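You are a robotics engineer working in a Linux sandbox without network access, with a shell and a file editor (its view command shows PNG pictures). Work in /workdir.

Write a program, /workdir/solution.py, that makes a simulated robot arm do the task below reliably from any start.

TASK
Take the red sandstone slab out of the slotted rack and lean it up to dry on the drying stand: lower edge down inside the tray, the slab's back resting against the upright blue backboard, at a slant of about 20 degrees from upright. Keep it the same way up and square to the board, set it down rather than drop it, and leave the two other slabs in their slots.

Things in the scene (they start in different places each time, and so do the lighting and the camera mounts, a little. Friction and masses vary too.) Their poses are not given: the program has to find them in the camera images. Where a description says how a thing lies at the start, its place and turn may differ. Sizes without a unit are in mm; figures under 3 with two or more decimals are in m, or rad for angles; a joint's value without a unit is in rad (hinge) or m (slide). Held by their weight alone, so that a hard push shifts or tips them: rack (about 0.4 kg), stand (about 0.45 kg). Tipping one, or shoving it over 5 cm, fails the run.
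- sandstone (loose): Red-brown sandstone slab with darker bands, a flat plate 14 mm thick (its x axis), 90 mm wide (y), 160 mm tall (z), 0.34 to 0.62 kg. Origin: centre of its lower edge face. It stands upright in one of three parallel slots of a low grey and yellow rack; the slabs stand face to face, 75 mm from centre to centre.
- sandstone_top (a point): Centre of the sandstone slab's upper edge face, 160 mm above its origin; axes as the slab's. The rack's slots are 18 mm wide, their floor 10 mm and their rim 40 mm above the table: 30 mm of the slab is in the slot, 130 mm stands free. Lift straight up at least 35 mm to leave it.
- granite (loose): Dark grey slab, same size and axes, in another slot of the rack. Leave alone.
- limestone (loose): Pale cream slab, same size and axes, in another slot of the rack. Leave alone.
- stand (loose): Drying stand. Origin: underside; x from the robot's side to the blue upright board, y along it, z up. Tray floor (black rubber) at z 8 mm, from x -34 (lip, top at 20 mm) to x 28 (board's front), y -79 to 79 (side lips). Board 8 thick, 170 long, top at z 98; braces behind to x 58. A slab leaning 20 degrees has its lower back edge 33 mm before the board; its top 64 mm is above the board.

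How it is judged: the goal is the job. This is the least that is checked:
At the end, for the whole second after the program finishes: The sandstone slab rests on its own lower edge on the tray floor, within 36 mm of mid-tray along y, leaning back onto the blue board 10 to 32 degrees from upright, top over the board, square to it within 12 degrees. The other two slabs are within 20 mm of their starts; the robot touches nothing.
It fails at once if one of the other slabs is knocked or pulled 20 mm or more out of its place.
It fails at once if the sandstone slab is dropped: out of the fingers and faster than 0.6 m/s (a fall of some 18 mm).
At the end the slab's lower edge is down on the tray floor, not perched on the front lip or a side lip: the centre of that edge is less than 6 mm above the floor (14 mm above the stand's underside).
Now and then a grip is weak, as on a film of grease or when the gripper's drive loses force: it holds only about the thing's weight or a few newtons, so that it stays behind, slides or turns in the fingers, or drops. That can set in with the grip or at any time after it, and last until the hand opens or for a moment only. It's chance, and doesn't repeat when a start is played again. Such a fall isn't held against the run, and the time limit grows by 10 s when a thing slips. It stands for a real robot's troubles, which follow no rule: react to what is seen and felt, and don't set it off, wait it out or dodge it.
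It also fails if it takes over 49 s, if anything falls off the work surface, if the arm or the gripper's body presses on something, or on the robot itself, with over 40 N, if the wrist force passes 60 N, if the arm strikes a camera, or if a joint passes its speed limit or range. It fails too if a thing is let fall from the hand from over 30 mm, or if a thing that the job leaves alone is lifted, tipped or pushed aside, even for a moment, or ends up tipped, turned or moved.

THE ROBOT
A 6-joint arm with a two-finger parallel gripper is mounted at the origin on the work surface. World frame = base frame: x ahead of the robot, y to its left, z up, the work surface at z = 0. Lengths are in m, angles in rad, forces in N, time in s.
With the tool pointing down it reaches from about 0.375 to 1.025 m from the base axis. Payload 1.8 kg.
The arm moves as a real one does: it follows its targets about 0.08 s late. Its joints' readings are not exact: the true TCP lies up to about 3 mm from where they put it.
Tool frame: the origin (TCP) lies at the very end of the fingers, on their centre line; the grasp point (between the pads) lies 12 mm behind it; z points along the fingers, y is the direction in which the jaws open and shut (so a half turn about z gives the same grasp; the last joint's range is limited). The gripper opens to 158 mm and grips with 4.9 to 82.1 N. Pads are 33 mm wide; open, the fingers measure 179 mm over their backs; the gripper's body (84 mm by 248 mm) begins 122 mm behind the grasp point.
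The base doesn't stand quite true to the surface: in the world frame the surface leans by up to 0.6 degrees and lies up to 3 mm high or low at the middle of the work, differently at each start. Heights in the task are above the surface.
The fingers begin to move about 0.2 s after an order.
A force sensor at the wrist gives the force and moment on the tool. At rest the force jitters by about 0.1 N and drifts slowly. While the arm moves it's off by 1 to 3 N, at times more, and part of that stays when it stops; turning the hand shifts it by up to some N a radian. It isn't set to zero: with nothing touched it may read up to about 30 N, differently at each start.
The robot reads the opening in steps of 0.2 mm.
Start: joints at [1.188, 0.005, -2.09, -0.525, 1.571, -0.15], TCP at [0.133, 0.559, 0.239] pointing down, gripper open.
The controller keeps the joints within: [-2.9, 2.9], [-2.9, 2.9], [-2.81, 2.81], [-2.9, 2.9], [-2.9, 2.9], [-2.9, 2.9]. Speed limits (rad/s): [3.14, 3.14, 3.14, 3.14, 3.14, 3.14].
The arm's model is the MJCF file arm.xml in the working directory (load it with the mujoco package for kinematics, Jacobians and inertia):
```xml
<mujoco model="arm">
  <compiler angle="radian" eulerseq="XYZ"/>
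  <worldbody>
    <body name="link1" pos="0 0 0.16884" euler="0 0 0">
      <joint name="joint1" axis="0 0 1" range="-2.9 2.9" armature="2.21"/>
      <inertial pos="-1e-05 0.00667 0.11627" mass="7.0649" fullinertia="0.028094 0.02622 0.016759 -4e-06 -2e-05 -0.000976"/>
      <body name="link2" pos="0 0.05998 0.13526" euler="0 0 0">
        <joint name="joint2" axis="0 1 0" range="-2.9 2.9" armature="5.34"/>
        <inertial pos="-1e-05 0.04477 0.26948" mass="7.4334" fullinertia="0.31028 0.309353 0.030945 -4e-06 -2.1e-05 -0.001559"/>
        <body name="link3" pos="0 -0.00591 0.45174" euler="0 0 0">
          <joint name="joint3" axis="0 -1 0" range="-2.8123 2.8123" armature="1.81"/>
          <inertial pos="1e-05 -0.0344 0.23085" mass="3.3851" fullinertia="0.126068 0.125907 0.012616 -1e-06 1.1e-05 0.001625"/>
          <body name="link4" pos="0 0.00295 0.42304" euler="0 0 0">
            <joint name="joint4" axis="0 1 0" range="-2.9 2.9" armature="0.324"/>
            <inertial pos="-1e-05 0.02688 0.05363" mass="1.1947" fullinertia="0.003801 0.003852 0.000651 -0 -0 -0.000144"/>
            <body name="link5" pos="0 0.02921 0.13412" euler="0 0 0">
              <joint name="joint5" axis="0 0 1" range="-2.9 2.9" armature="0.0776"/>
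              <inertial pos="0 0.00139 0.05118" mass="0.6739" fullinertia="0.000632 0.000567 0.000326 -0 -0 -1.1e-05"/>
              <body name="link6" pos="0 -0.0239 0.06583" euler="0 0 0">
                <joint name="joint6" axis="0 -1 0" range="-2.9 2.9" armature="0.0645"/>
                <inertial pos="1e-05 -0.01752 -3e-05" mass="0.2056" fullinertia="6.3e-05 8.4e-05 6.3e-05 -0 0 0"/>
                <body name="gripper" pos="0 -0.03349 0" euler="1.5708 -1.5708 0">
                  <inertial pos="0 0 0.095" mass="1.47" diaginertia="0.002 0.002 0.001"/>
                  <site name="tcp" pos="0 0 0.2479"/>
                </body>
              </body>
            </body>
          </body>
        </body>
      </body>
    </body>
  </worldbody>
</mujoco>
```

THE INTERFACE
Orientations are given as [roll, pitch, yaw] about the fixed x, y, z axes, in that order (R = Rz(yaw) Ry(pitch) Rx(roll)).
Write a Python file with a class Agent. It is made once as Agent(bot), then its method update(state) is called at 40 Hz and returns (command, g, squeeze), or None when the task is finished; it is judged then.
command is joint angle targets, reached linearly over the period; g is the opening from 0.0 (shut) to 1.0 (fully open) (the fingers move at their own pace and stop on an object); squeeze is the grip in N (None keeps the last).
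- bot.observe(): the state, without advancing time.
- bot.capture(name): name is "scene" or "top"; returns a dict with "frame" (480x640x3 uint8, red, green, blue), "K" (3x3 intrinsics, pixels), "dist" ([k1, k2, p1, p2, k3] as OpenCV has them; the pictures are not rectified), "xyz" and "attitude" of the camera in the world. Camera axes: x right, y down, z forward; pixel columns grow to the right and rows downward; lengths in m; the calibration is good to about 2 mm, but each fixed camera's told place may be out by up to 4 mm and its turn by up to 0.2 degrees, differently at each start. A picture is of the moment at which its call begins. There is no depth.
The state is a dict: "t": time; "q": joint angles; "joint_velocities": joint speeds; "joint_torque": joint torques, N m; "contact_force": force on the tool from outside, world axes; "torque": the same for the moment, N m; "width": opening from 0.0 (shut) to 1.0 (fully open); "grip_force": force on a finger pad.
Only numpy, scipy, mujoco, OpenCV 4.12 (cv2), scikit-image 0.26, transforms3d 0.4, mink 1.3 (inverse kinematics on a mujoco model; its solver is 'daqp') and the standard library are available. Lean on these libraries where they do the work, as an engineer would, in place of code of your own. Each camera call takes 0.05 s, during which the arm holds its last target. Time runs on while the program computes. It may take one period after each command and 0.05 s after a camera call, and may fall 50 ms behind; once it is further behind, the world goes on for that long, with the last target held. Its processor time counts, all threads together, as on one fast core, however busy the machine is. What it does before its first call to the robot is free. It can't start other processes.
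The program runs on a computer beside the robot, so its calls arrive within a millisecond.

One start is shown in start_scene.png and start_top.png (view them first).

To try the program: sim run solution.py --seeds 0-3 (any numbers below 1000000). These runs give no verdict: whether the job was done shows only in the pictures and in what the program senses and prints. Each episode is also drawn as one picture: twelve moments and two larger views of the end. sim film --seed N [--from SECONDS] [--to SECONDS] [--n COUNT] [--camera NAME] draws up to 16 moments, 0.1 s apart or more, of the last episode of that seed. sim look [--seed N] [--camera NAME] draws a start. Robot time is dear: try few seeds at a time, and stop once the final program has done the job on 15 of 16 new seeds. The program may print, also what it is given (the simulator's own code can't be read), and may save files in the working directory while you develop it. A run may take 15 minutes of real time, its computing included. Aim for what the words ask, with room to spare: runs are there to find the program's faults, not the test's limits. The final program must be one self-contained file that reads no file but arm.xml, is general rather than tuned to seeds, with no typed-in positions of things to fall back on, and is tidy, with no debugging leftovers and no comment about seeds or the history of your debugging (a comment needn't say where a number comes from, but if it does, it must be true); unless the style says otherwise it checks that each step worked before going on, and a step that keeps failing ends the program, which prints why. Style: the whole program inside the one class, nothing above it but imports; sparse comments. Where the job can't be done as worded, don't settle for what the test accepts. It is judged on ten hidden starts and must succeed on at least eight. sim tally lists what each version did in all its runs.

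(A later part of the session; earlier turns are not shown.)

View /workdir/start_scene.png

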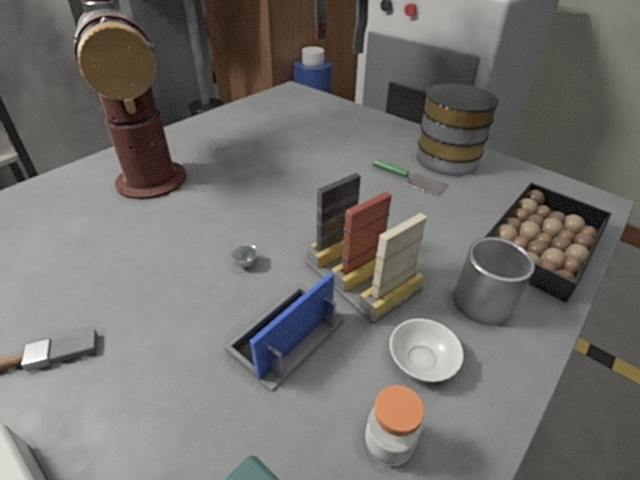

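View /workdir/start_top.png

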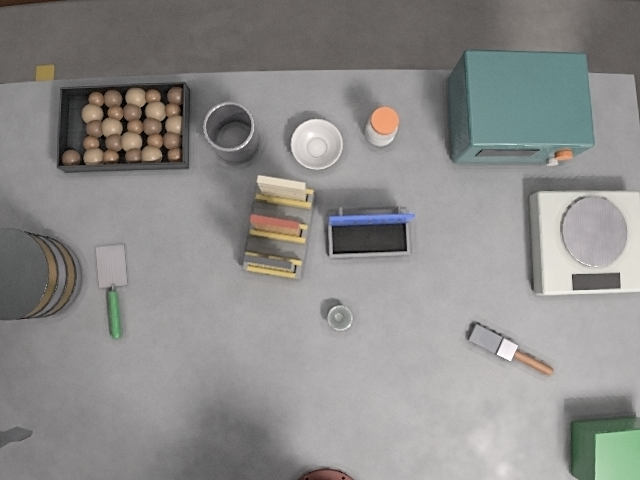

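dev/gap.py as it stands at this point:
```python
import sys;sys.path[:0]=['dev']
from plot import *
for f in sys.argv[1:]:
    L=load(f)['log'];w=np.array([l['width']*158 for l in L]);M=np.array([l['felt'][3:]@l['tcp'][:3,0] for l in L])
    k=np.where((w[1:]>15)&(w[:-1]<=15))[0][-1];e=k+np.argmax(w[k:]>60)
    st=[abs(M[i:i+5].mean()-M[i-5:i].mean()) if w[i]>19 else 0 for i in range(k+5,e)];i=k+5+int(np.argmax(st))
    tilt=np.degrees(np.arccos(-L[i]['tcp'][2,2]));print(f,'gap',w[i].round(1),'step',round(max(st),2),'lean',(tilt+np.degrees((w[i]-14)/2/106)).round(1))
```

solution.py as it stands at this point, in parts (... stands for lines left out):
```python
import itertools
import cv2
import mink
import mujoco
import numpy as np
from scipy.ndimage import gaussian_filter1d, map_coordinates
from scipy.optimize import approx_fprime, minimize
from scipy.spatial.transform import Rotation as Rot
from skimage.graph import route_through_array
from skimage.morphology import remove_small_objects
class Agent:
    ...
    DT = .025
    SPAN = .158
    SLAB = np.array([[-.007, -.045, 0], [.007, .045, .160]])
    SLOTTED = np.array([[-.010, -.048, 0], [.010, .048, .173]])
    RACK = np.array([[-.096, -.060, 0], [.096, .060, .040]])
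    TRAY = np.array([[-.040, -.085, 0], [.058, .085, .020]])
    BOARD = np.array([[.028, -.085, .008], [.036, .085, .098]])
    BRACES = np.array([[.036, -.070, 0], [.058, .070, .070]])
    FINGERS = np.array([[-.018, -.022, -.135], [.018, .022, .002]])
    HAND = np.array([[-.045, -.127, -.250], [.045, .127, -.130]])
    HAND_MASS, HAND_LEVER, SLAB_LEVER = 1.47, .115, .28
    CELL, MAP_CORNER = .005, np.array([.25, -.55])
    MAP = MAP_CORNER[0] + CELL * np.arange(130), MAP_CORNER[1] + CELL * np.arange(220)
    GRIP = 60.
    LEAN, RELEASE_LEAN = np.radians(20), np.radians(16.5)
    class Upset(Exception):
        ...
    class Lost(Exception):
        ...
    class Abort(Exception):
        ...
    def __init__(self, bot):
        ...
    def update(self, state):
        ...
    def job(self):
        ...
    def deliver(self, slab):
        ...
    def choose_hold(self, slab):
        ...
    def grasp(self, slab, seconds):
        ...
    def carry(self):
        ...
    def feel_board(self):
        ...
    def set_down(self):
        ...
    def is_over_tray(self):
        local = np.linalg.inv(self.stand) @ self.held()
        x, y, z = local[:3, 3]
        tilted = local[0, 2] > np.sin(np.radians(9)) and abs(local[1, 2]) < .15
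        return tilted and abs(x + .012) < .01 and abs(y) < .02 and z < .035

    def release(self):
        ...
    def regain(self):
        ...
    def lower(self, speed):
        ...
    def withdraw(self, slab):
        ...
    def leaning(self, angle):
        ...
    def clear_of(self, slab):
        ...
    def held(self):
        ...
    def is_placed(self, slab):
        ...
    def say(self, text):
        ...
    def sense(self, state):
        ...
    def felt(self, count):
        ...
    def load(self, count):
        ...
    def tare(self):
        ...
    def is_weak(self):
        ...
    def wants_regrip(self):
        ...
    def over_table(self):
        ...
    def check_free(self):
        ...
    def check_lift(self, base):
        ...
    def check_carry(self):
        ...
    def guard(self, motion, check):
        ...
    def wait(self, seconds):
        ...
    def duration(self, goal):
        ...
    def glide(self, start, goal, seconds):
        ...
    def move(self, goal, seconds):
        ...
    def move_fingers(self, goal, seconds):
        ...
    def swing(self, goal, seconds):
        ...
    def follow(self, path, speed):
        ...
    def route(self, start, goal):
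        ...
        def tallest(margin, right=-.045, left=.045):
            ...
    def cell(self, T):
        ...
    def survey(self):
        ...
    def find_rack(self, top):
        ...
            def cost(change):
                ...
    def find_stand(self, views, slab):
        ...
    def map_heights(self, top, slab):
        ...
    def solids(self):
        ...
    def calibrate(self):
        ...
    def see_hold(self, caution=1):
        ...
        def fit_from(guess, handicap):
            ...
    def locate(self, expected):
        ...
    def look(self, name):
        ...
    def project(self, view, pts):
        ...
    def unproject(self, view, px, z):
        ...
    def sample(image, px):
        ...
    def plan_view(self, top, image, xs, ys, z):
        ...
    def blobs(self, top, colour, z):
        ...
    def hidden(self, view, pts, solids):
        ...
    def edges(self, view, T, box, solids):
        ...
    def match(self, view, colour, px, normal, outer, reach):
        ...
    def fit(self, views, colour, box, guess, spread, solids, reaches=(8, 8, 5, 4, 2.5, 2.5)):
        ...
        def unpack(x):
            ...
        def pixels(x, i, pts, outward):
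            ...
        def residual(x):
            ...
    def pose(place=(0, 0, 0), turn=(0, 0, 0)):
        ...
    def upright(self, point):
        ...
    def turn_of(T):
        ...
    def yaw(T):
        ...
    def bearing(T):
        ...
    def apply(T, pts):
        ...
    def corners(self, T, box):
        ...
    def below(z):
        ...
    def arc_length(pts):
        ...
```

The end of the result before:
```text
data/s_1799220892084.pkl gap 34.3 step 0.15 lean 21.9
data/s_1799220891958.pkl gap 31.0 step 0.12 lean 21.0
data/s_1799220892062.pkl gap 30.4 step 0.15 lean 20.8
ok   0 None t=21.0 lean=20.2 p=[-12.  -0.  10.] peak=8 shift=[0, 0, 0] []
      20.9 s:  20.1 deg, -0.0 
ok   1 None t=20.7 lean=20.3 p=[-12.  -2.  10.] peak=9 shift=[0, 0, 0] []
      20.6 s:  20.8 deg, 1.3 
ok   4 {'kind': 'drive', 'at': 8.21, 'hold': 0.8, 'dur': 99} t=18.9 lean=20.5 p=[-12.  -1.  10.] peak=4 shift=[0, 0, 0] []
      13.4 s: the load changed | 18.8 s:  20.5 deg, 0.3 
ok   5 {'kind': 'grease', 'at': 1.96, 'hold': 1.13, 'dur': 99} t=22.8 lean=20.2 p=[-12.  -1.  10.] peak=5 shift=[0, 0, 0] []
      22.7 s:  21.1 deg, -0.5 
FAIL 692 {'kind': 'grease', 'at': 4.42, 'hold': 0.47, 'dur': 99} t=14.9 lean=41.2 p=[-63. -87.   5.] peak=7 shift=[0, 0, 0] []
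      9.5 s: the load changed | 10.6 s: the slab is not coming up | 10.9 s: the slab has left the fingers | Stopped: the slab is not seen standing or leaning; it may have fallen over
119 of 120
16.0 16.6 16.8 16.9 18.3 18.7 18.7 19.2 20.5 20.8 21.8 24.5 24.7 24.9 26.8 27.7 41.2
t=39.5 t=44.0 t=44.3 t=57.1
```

```bash
cd /workdir; grep -A1 -E " t=(39|4|5)[0-9.]* lean" dev/mock1.txt; python - <<'E'
s=open('solution.py').read()
a="        return tilted and abs(x + .012) < .01 and"
assert s.count(a)==1
s=s.replace(a,"        foot = x - (z - .01) * local[0, 2] / local[2, 2]\n        return tilted and abs(foot + .012) < .006 and")
open('solution.py','w').write(s)
E
```

```text
ok   637 {'kind': 'grease', 'at': 1.86, 'hold': 0.98, 'dur': 99} t=44.0 lean=20.0 p=[-12.  -1.  10.] peak=12 shift=[1, 1, 0] []
      7.6 s: the load changed | 8.7 s: the load changed | 14.5 s: the slab touched something | 16.0 s: the slab touched something | 17.7 s: the slab touched something | 19.6 s: it is not clear how the slab stands between the fingers | 23.5 s:  1.0 deg, -43.1  | 43.9 s:  20.5 deg, 1.2 
--
ok   651 {'kind': 'grease', 'at': 0, 'hold': 1.01, 'dur': 99} t=39.5 lean=19.3 p=[-11.   3.  10.] peak=16 shift=[0, 0, 0] []
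      7.2 s: the slab has shifted in the fingers | 8.5 s: the slab is not coming up | 8.8 s: the slab has left the fingers | 12.7 s:  -0.1 deg, -5.1  | 19.3 s: the slab has shifted in the fingers | 39.4 s:  19.5 deg, -0.9 
--
ok   691 {'kind': 'grease', 'at': 7.22, 'hold': 0.89, 'dur': 99} t=39.2 lean=19.2 p=[-11.  -1.  10.] peak=11 shift=[0, 0, 0] []
      12.4 s: the load changed | 13.9 s: the slab has shifted in the fingers | 18.0 s: the fingers did not close on the slab | 22.0 s:  3.4 deg, -1.3  | 39.1 s:  19.7 deg, 0.9 
--
ok   701 {'kind': 'grease', 'at': 2.24, 'hold': 0.48, 'dur': 99} t=57.1 lean=18.7 p=[-11.   5.  10.] peak=19 shift=[1, 0, 0] []
      7.3 s: the load changed | 8.2 s: the slab is not coming up | 8.5 s: the slab has left the fingers | 12.5 s:  -1.4 deg, 42.0  | 19.6 s: the slab touched something | 20.9 s: the slab touched something | 22.0 s: the slab touched something | 29.1 s: the slab touched something | 30.2 s: the slab touched something | 32.7 s: it is not clear how the slab stands between the fingers | 36.6 s:  -1.3 deg, 42.3  | 57.0 s:  19.3 deg, -1.0 
--
ok   713 {'kind': 'drive', 'at': 2.72, 'hold': 0.46, 'dur': 0.22} t=44.3 lean=19.8 p=[-11.   0.  10.] peak=24 shift=[0, 0, 0] []
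      7.8 s: the load changed | 8.9 s: the load changed | 14.7 s: the load changed | 17.8 s: the grip needs renewing | 20.7 s: it is not clear how the slab stands between the fingers | 24.7 s:  0.0 deg, -0.1  | 44.2 s:  20.4 deg, 0.8
```

```bash
cd /workdir; md5sum solution.py; sim run solution.py --seeds 200-207 | grep -v -E "printed|drawn"
```

```text
3a0ee89b77781c205bd8bef204e90623  solution.py
seed 200: ran (25.08 s, 0.13 s of it while the program computed)
  peaks (forces smoothed over 0.04 s; joint_speed as a share of its limit): {'wrist_N': 7.47, 'joint_speed': 0.57}
    23.6 s: slab seen leaning 19.2 deg, -0.5 deg off square, lower edge at (-14, -2, 5) mm on the stand
seed 201: ran (22.75 s, 0.15 s of it while the program computed)
  peaks (forces smoothed over 0.04 s; joint_speed as a share of its limit): {'wrist_N': 5.76, 'joint_speed': 0.55}
    21.3 s: slab seen leaning 22.6 deg, -0.3 deg off square, lower edge at (-17, 4, 12) mm on the stand
seed 202: ran (25.56 s, 0.08 s of it while the program computed)
  peaks (forces smoothed over 0.04 s; joint_speed as a share of its limit): {'wrist_N': 8.16, 'joint_speed': 0.63}
    24.1 s: slab seen leaning 22.7 deg, -1.3 deg off square, lower edge at (-19, 1, 13) mm on the stand
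seed 203: ran (21.92 s, 0.15 s of it while the program computed)
  peaks (forces smoothed over 0.04 s; joint_speed as a share of its limit): {'wrist_N': 5.89, 'joint_speed': 0.48}
    20.4 s: slab seen leaning 24.4 deg, 0.1 deg off square, lower edge at (-22, -0, 12) mm on the stand
seed 204: ran (22.36 s, 0.11 s of it while the program computed)
  peaks (forces smoothed over 0.04 s; joint_speed as a share of its limit): {'wrist_N': 7.69, 'joint_speed': 0.5}
    20.9 s: slab seen leaning 22.4 deg, -0.1 deg off square, lower edge at (-17, 3, 13) mm on the stand
seed 205: ran (27.79 s, 0.17 s of it while the program computed)
  peaks (forces smoothed over 0.04 s; joint_speed as a share of its limit): {'wrist_N': 7.09, 'joint_speed': 0.52}
    5.7 s: the grip is weak
    26.3 s: slab seen leaning 22.2 deg, -1.2 deg off square, lower edge at (-17, 3, 14) mm on the stand
seed 206: ran (22.9 s, 0.12 s of it while the program computed)
  peaks (forces smoothed over 0.04 s; joint_speed as a share of its limit): {'wrist_N': 5.38, 'joint_speed': 0.59}
    21.4 s: slab seen leaning 25.0 deg, -0.1 deg off square, lower edge at (-23, 5, 15) mm on the stand
seed 207: ran (23.52 s, 0.12 s of it while the program computed)
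  peaks (forces smoothed over 0.04 s; joint_speed as a share of its limit): {'wrist_N': 8.0, 'joint_speed': 0.46}
    22.1 s: slab seen leaning 22.7 deg, -1.2 deg off square, lower edge at (-25, 3, 5) mm on the stand
8 run
```

```bash
cd /workdir; sim run solution.py --seeds 208-215 | grep -v -E "printed|drawn"; cat solution.py dev/logtail.py > dev/run.py; sim run dev/run.py --seeds 206 | grep seen; python dev/gap.py $(ls -t data/s_* | head -1); sim tally; python - <<'E'
import cv2,glob,numpy as np,os
T=[]
for s in range(200,216):
    f=sorted(glob.glob(f'pics/film_*_{s}.png'),key=os.path.getmtime)[0];im=cv2.imread(f)
    T.append(np.vstack([cv2.resize(im[790:1000,110:500],(480,258)),cv2.resize(im[790:1125,700:1150],(480,357))]) if 0 else cv2.putText(np.hstack([cv2.resize(im[790:1000,110:500],(557,300)),cv2.resize(im[790:1125,700:1150],(403,300))]),str(s),(5,22),0,.7,(0,255,255),2))
for k in (0,1):cv2.imwrite(f'pics/e{k}.png',np.vstack([np.hstack(T[i:i+2]) for i in range(8*k,8*k+8,2)]))
E
```

View /workdir/pics/e0.png

View /workdir/pics/e1.png

```bash
cd /workdir; python dev/mock.py 'range(800,900)' > dev/mock1.txt; grep -A1 FAIL dev/mock1.txt; tail -1 dev/mock1.txt; md5sum solution.py; awk 'length>120' solution.py; wc -l solution.py; grep -n "#" solution.py
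```

```text
seed 208: ran (23.52 s, 0.14 s of it while the program computed)
  peaks (forces smoothed over 0.04 s; joint_speed as a share of its limit): {'wrist_N': 6.36, 'joint_speed': 0.57}
    22.0 s: slab seen leaning 21.3 deg, -0.7 deg off square, lower edge at (-13, 1, 13) mm on the stand
seed 209: ran (23.02 s, 0.14 s of it while the program computed)
  peaks (forces smoothed over 0.04 s; joint_speed as a share of its limit): {'wrist_N': 8.1, 'joint_speed': 0.41}
    21.5 s: slab seen leaning 21.0 deg, 0.4 deg off square, lower edge at (-13, -4, 14) mm on the stand
seed 210: ran (22.06 s, 0.08 s of it while the program computed)
  peaks (forces smoothed over 0.04 s; joint_speed as a share of its limit): {'wrist_N': 6.14, 'joint_speed': 0.56}
    20.6 s: slab seen leaning 20.2 deg, 2.0 deg off square, lower edge at (-10, -4, 12) mm on the stand
seed 211: ran (21.72 s, 0.07 s of it while the program computed)
  peaks (forces smoothed over 0.04 s; joint_speed as a share of its limit): {'wrist_N': 9.0, 'joint_speed': 0.44}
    20.2 s: slab seen leaning 20.2 deg, -0.7 deg off square, lower edge at (-12, 1, 10) mm on the stand
seed 212: ran (34.33 s, 0.21 s of it while the program computed)
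  peaks (forces smoothed over 0.04 s; joint_speed as a share of its limit): {'wrist_N': 6.43, 'joint_speed': 0.55}
    7.1 s: the slab has shifted in the fingers
    8.0 s: the slab is not coming up
    8.3 s: the slab has left the fingers
    12.3 s: slab seen leaning -0.1 deg, 24.3 deg off square, lower edge at (43, -366, 11) mm on the stand
    32.9 s: slab seen leaning 21.1 deg, 1.3 deg off square, lower edge at (-13, -2, 12) mm on the stand
seed 213: ran (25.82 s, 0.14 s of it while the program computed)
  peaks (forces smoothed over 0.04 s; joint_speed as a share of its limit): {'wrist_N': 8.37, 'joint_speed': 0.64}
    24.3 s: slab seen leaning 19.7 deg, -0.7 deg off square, lower edge at (-18, 1, 4) mm on the stand
seed 214: ran (22.37 s, 0.15 s of it while the program computed)
  peaks (forces smoothed over 0.04 s; joint_speed as a share of its limit): {'wrist_N': 6.06, 'joint_speed': 0.47}
    20.9 s: slab seen leaning 21.8 deg, 0.0 deg off square, lower edge at (-16, 1, 11) mm on the stand
seed 215: ran (23.09 s, 0.14 s of it while the program computed)
  peaks (forces smoothed over 0.04 s; joint_speed as a share of its limit): {'wrist_N': 7.18, 'joint_speed': 0.48}
    21.6 s: slab seen leaning 24.0 deg, 0.5 deg off square, lower edge at (-21, 4, 13) mm on the stand
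8 run
    21.4 s: slab seen leaning 24.8 deg, -0.2 deg off square, lower edge at (-22, 4, 14) mm on the stand
data/s_1799221638642.pkl gap 32.3 step 0.1 lean 21.4
version 1, dev/grab.py: 11 runs, on seeds 0-10; peak wrist force 3 N, highest fall 0 mm, largest shift of a thing to be left alone 0 mm
version 2, dev/run.py: 2 runs, on seeds 0-1; peak wrist force 8 N, highest fall 0 mm, largest shift of a thing to be left alone 3 mm
version 3, dev/run.py: 8 runs, on seeds 2-9; peak wrist force 63 N, highest fall 0 mm, largest shift of a thing to be left alone 133 mm
version 4, dev/run.py: 4 runs, on seeds 10-13; peak wrist force 8 N, highest fall 0 mm, largest shift of a thing to be left alone 0 mm
version 5, dev/run.py: 6 runs, on seeds 13-18; peak wrist force 9 N, highest fall 0 mm, largest shift of a thing to be left alone 1 mm
version 6, dev/force.py: 2 runs, on seeds 19-20; peak wrist force 10 N, highest fall 0 mm, largest shift of a thing to be left alone 0 mm
version 7, solution.py: 8 runs, on seeds 100-107; peak wrist force 8 N, highest fall 0 mm, largest shift of a thing to be left alone 2 mm
version 8, dev/run.py: 1 runs, on seeds 100; peak wrist force 7 N, highest fall 0 mm, largest shift of a thing to be left alone 0 mm
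version 9, dev/run.py: 3 runs, on seeds 100-101,104; peak wrist force 8 N, highest fall 0 mm, largest shift of a thing to be left alone 0 mm
version 10, solution.py as it stands: 16 runs, on seeds 200-215; peak wrist force 9 N, highest fall 0 mm, largest shift of a thing to be left alone 2 mm
version 11, dev/run.py: 1 runs, on seeds 206; peak wrist force 5 N, highest fall 0 mm, largest shift of a thing to be left alone 1 mm
```

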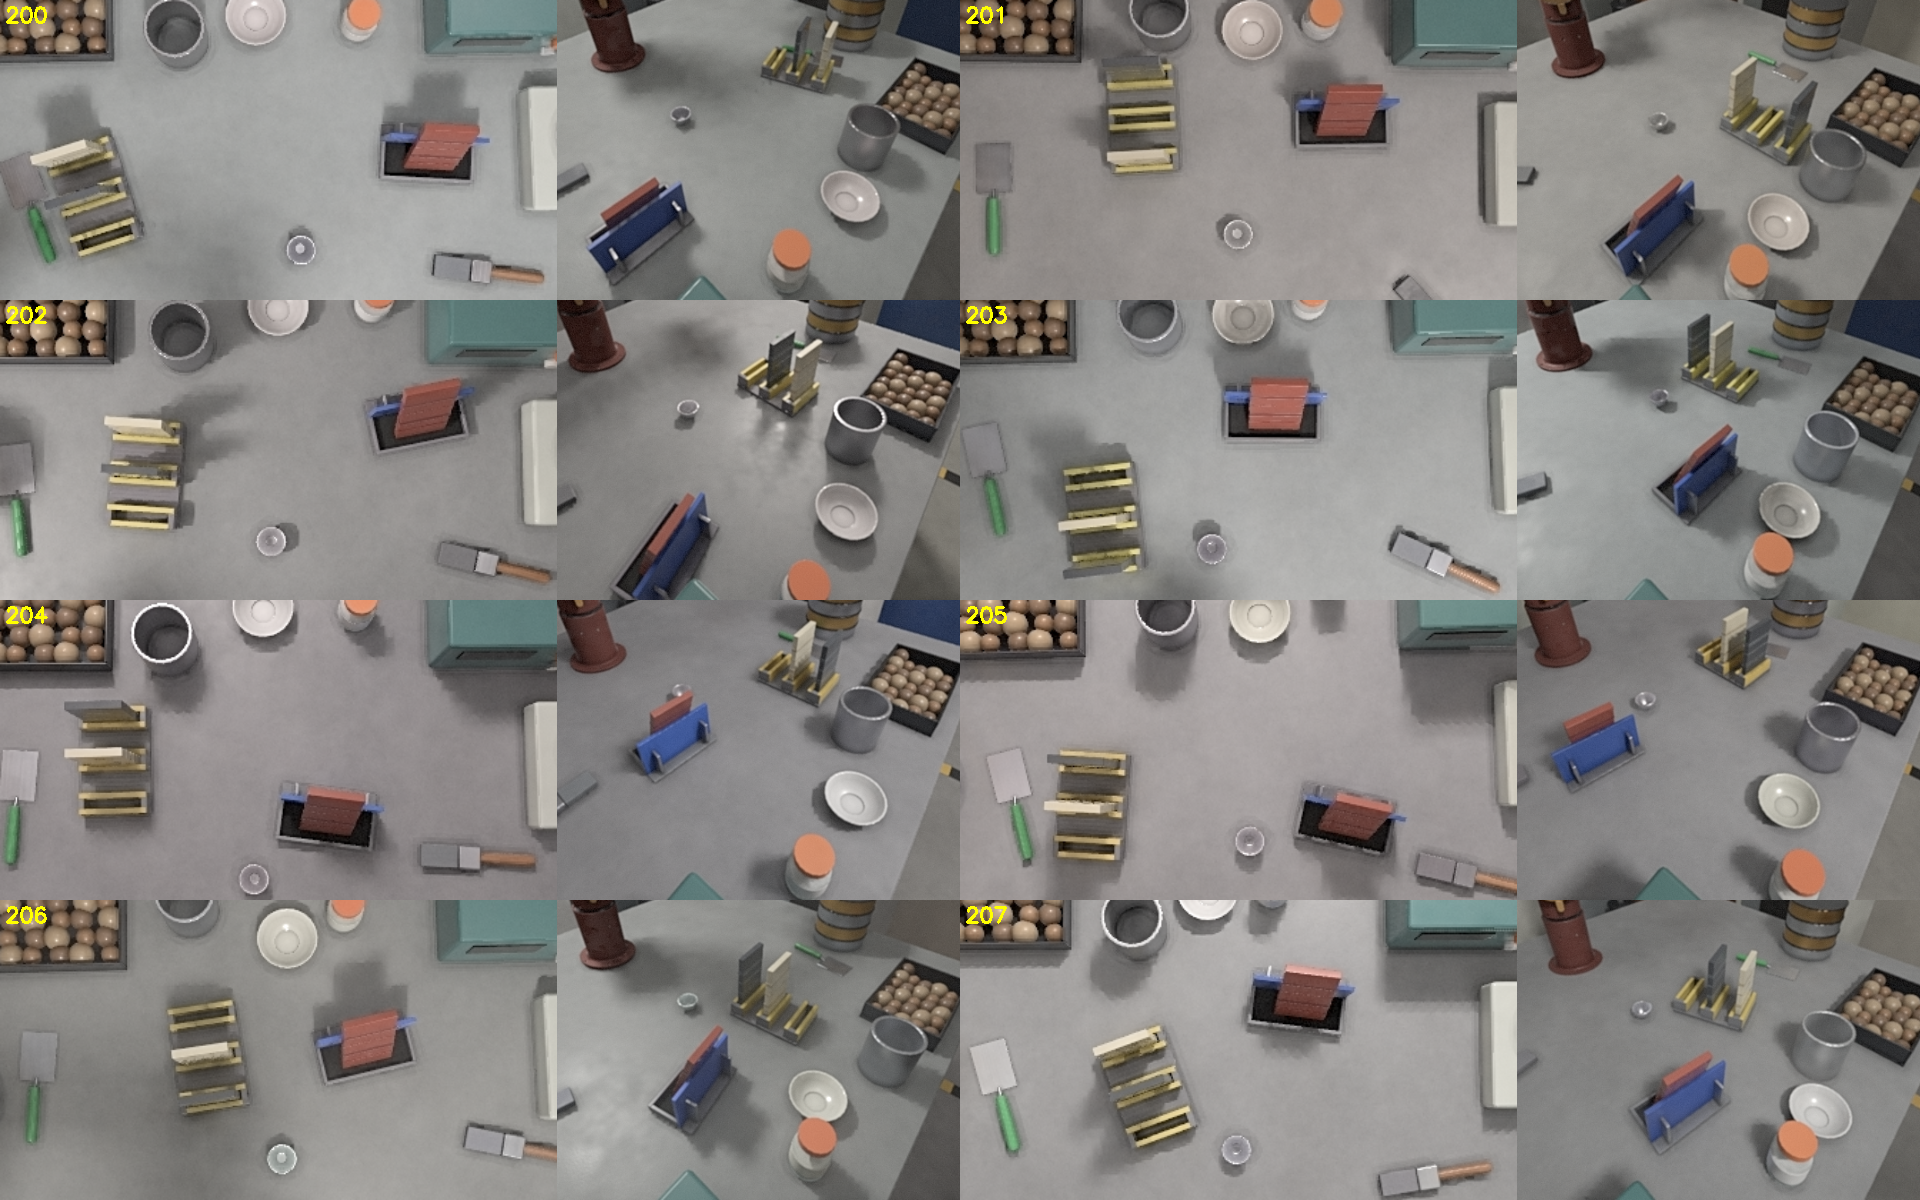

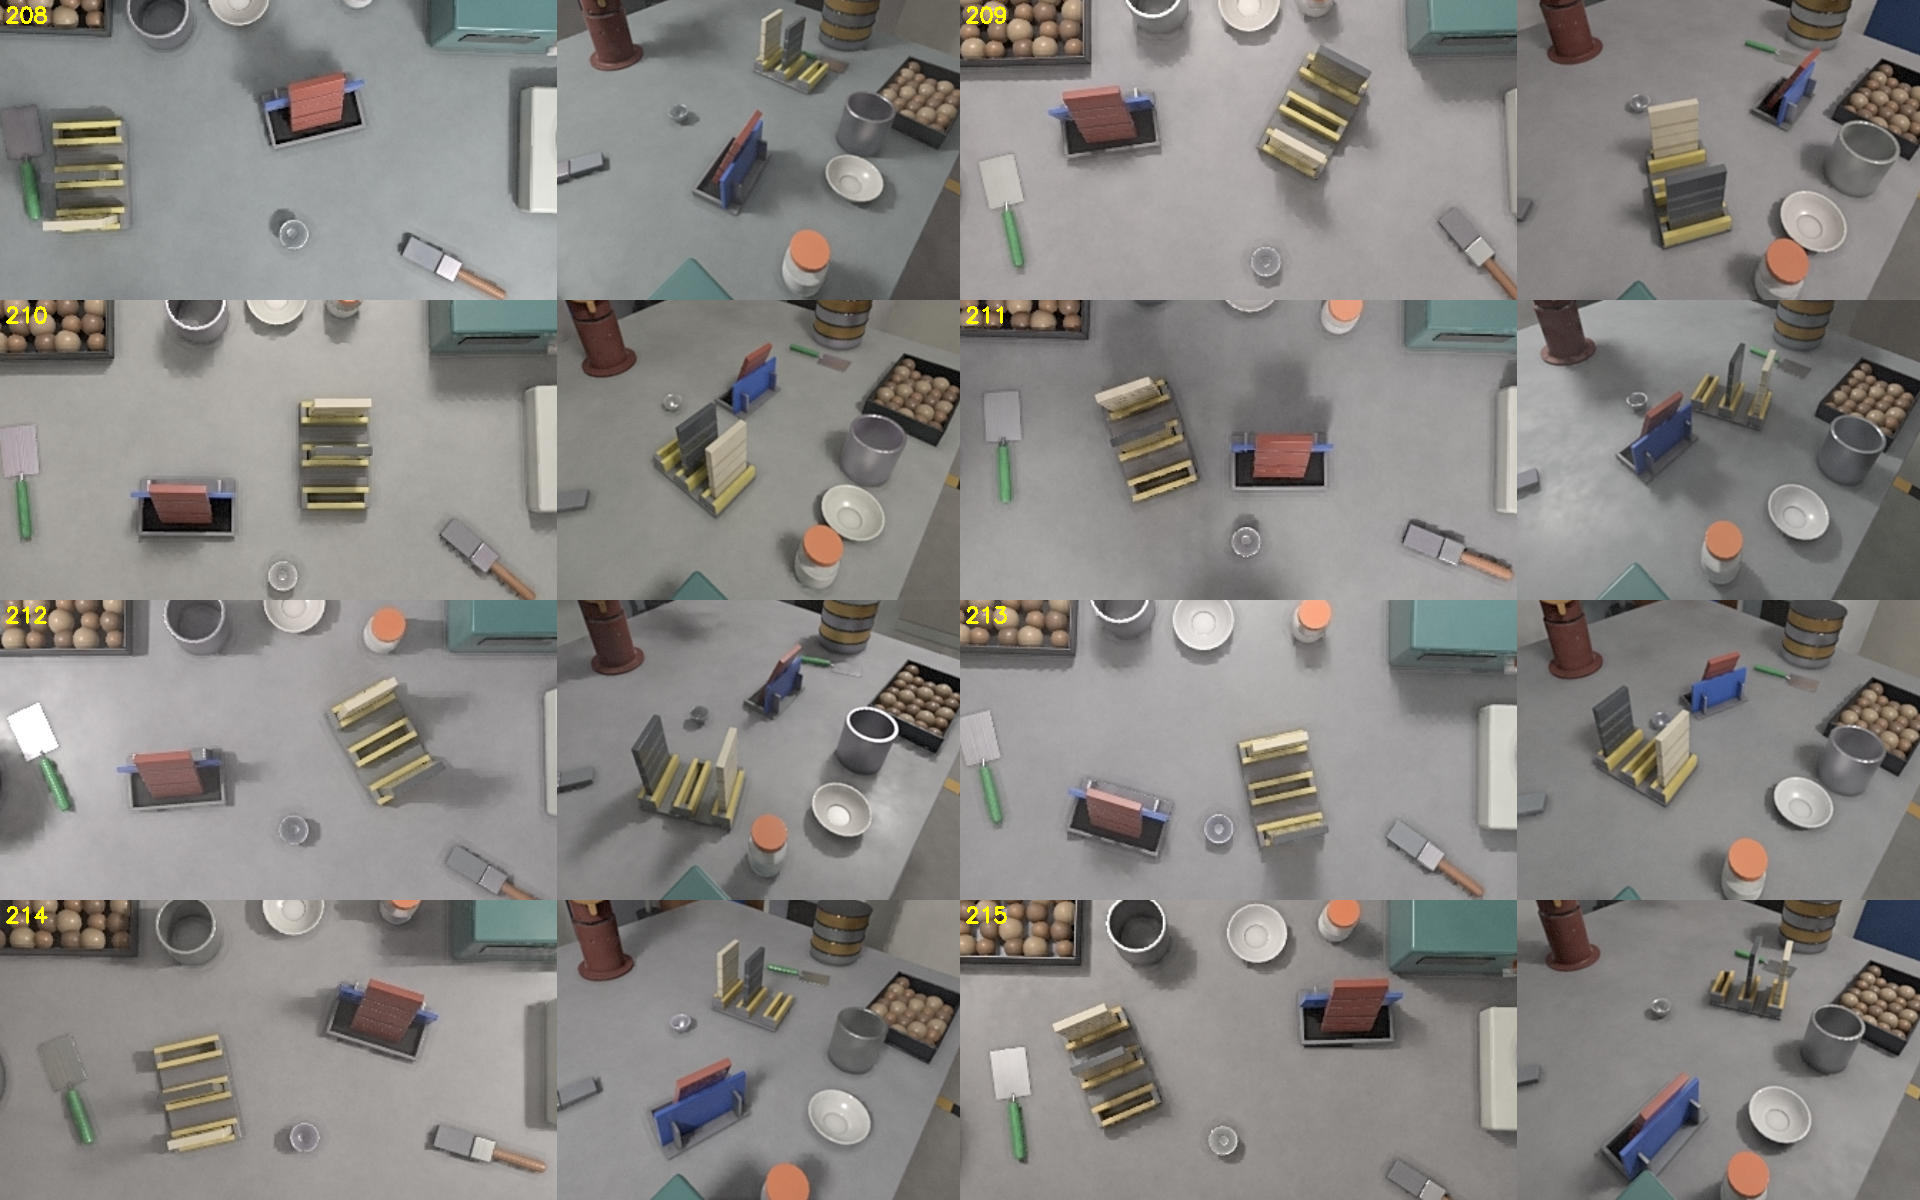

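```text
FAIL 891 {'kind': 'drive', 'at': 4.16, 'hold': 0.67, 'dur': 99} t=14.5 lean=-23.7 p=[  6. 120.  43.] peak=6 shift=[0, 0, 0] []
      9.2 s: the load changed | 10.4 s: it is not clear how the slab stands between the fingers | Stopped: the slab is not seen standing or leaning; it may have fallen over
99 of 100
3a0ee89b77781c205bd8bef204e90623  solution.py
721 solution.py
77:    # The job
135:        # Arriving from below takes up the joints' friction, so that the lift starts straight.
215:        # The slab rides down on the rear finger until it meets the board.
240:            # Resting on an edge, the slab would topple out of open fingers, so first try to lift it off.
298:    # Touch
353:    # Motion
417:        # With only one end over a rim or lip, a slab that slipped would topple edgeways.
435:    # Finding things
562:    # Pictures
685:    # Geometry
```

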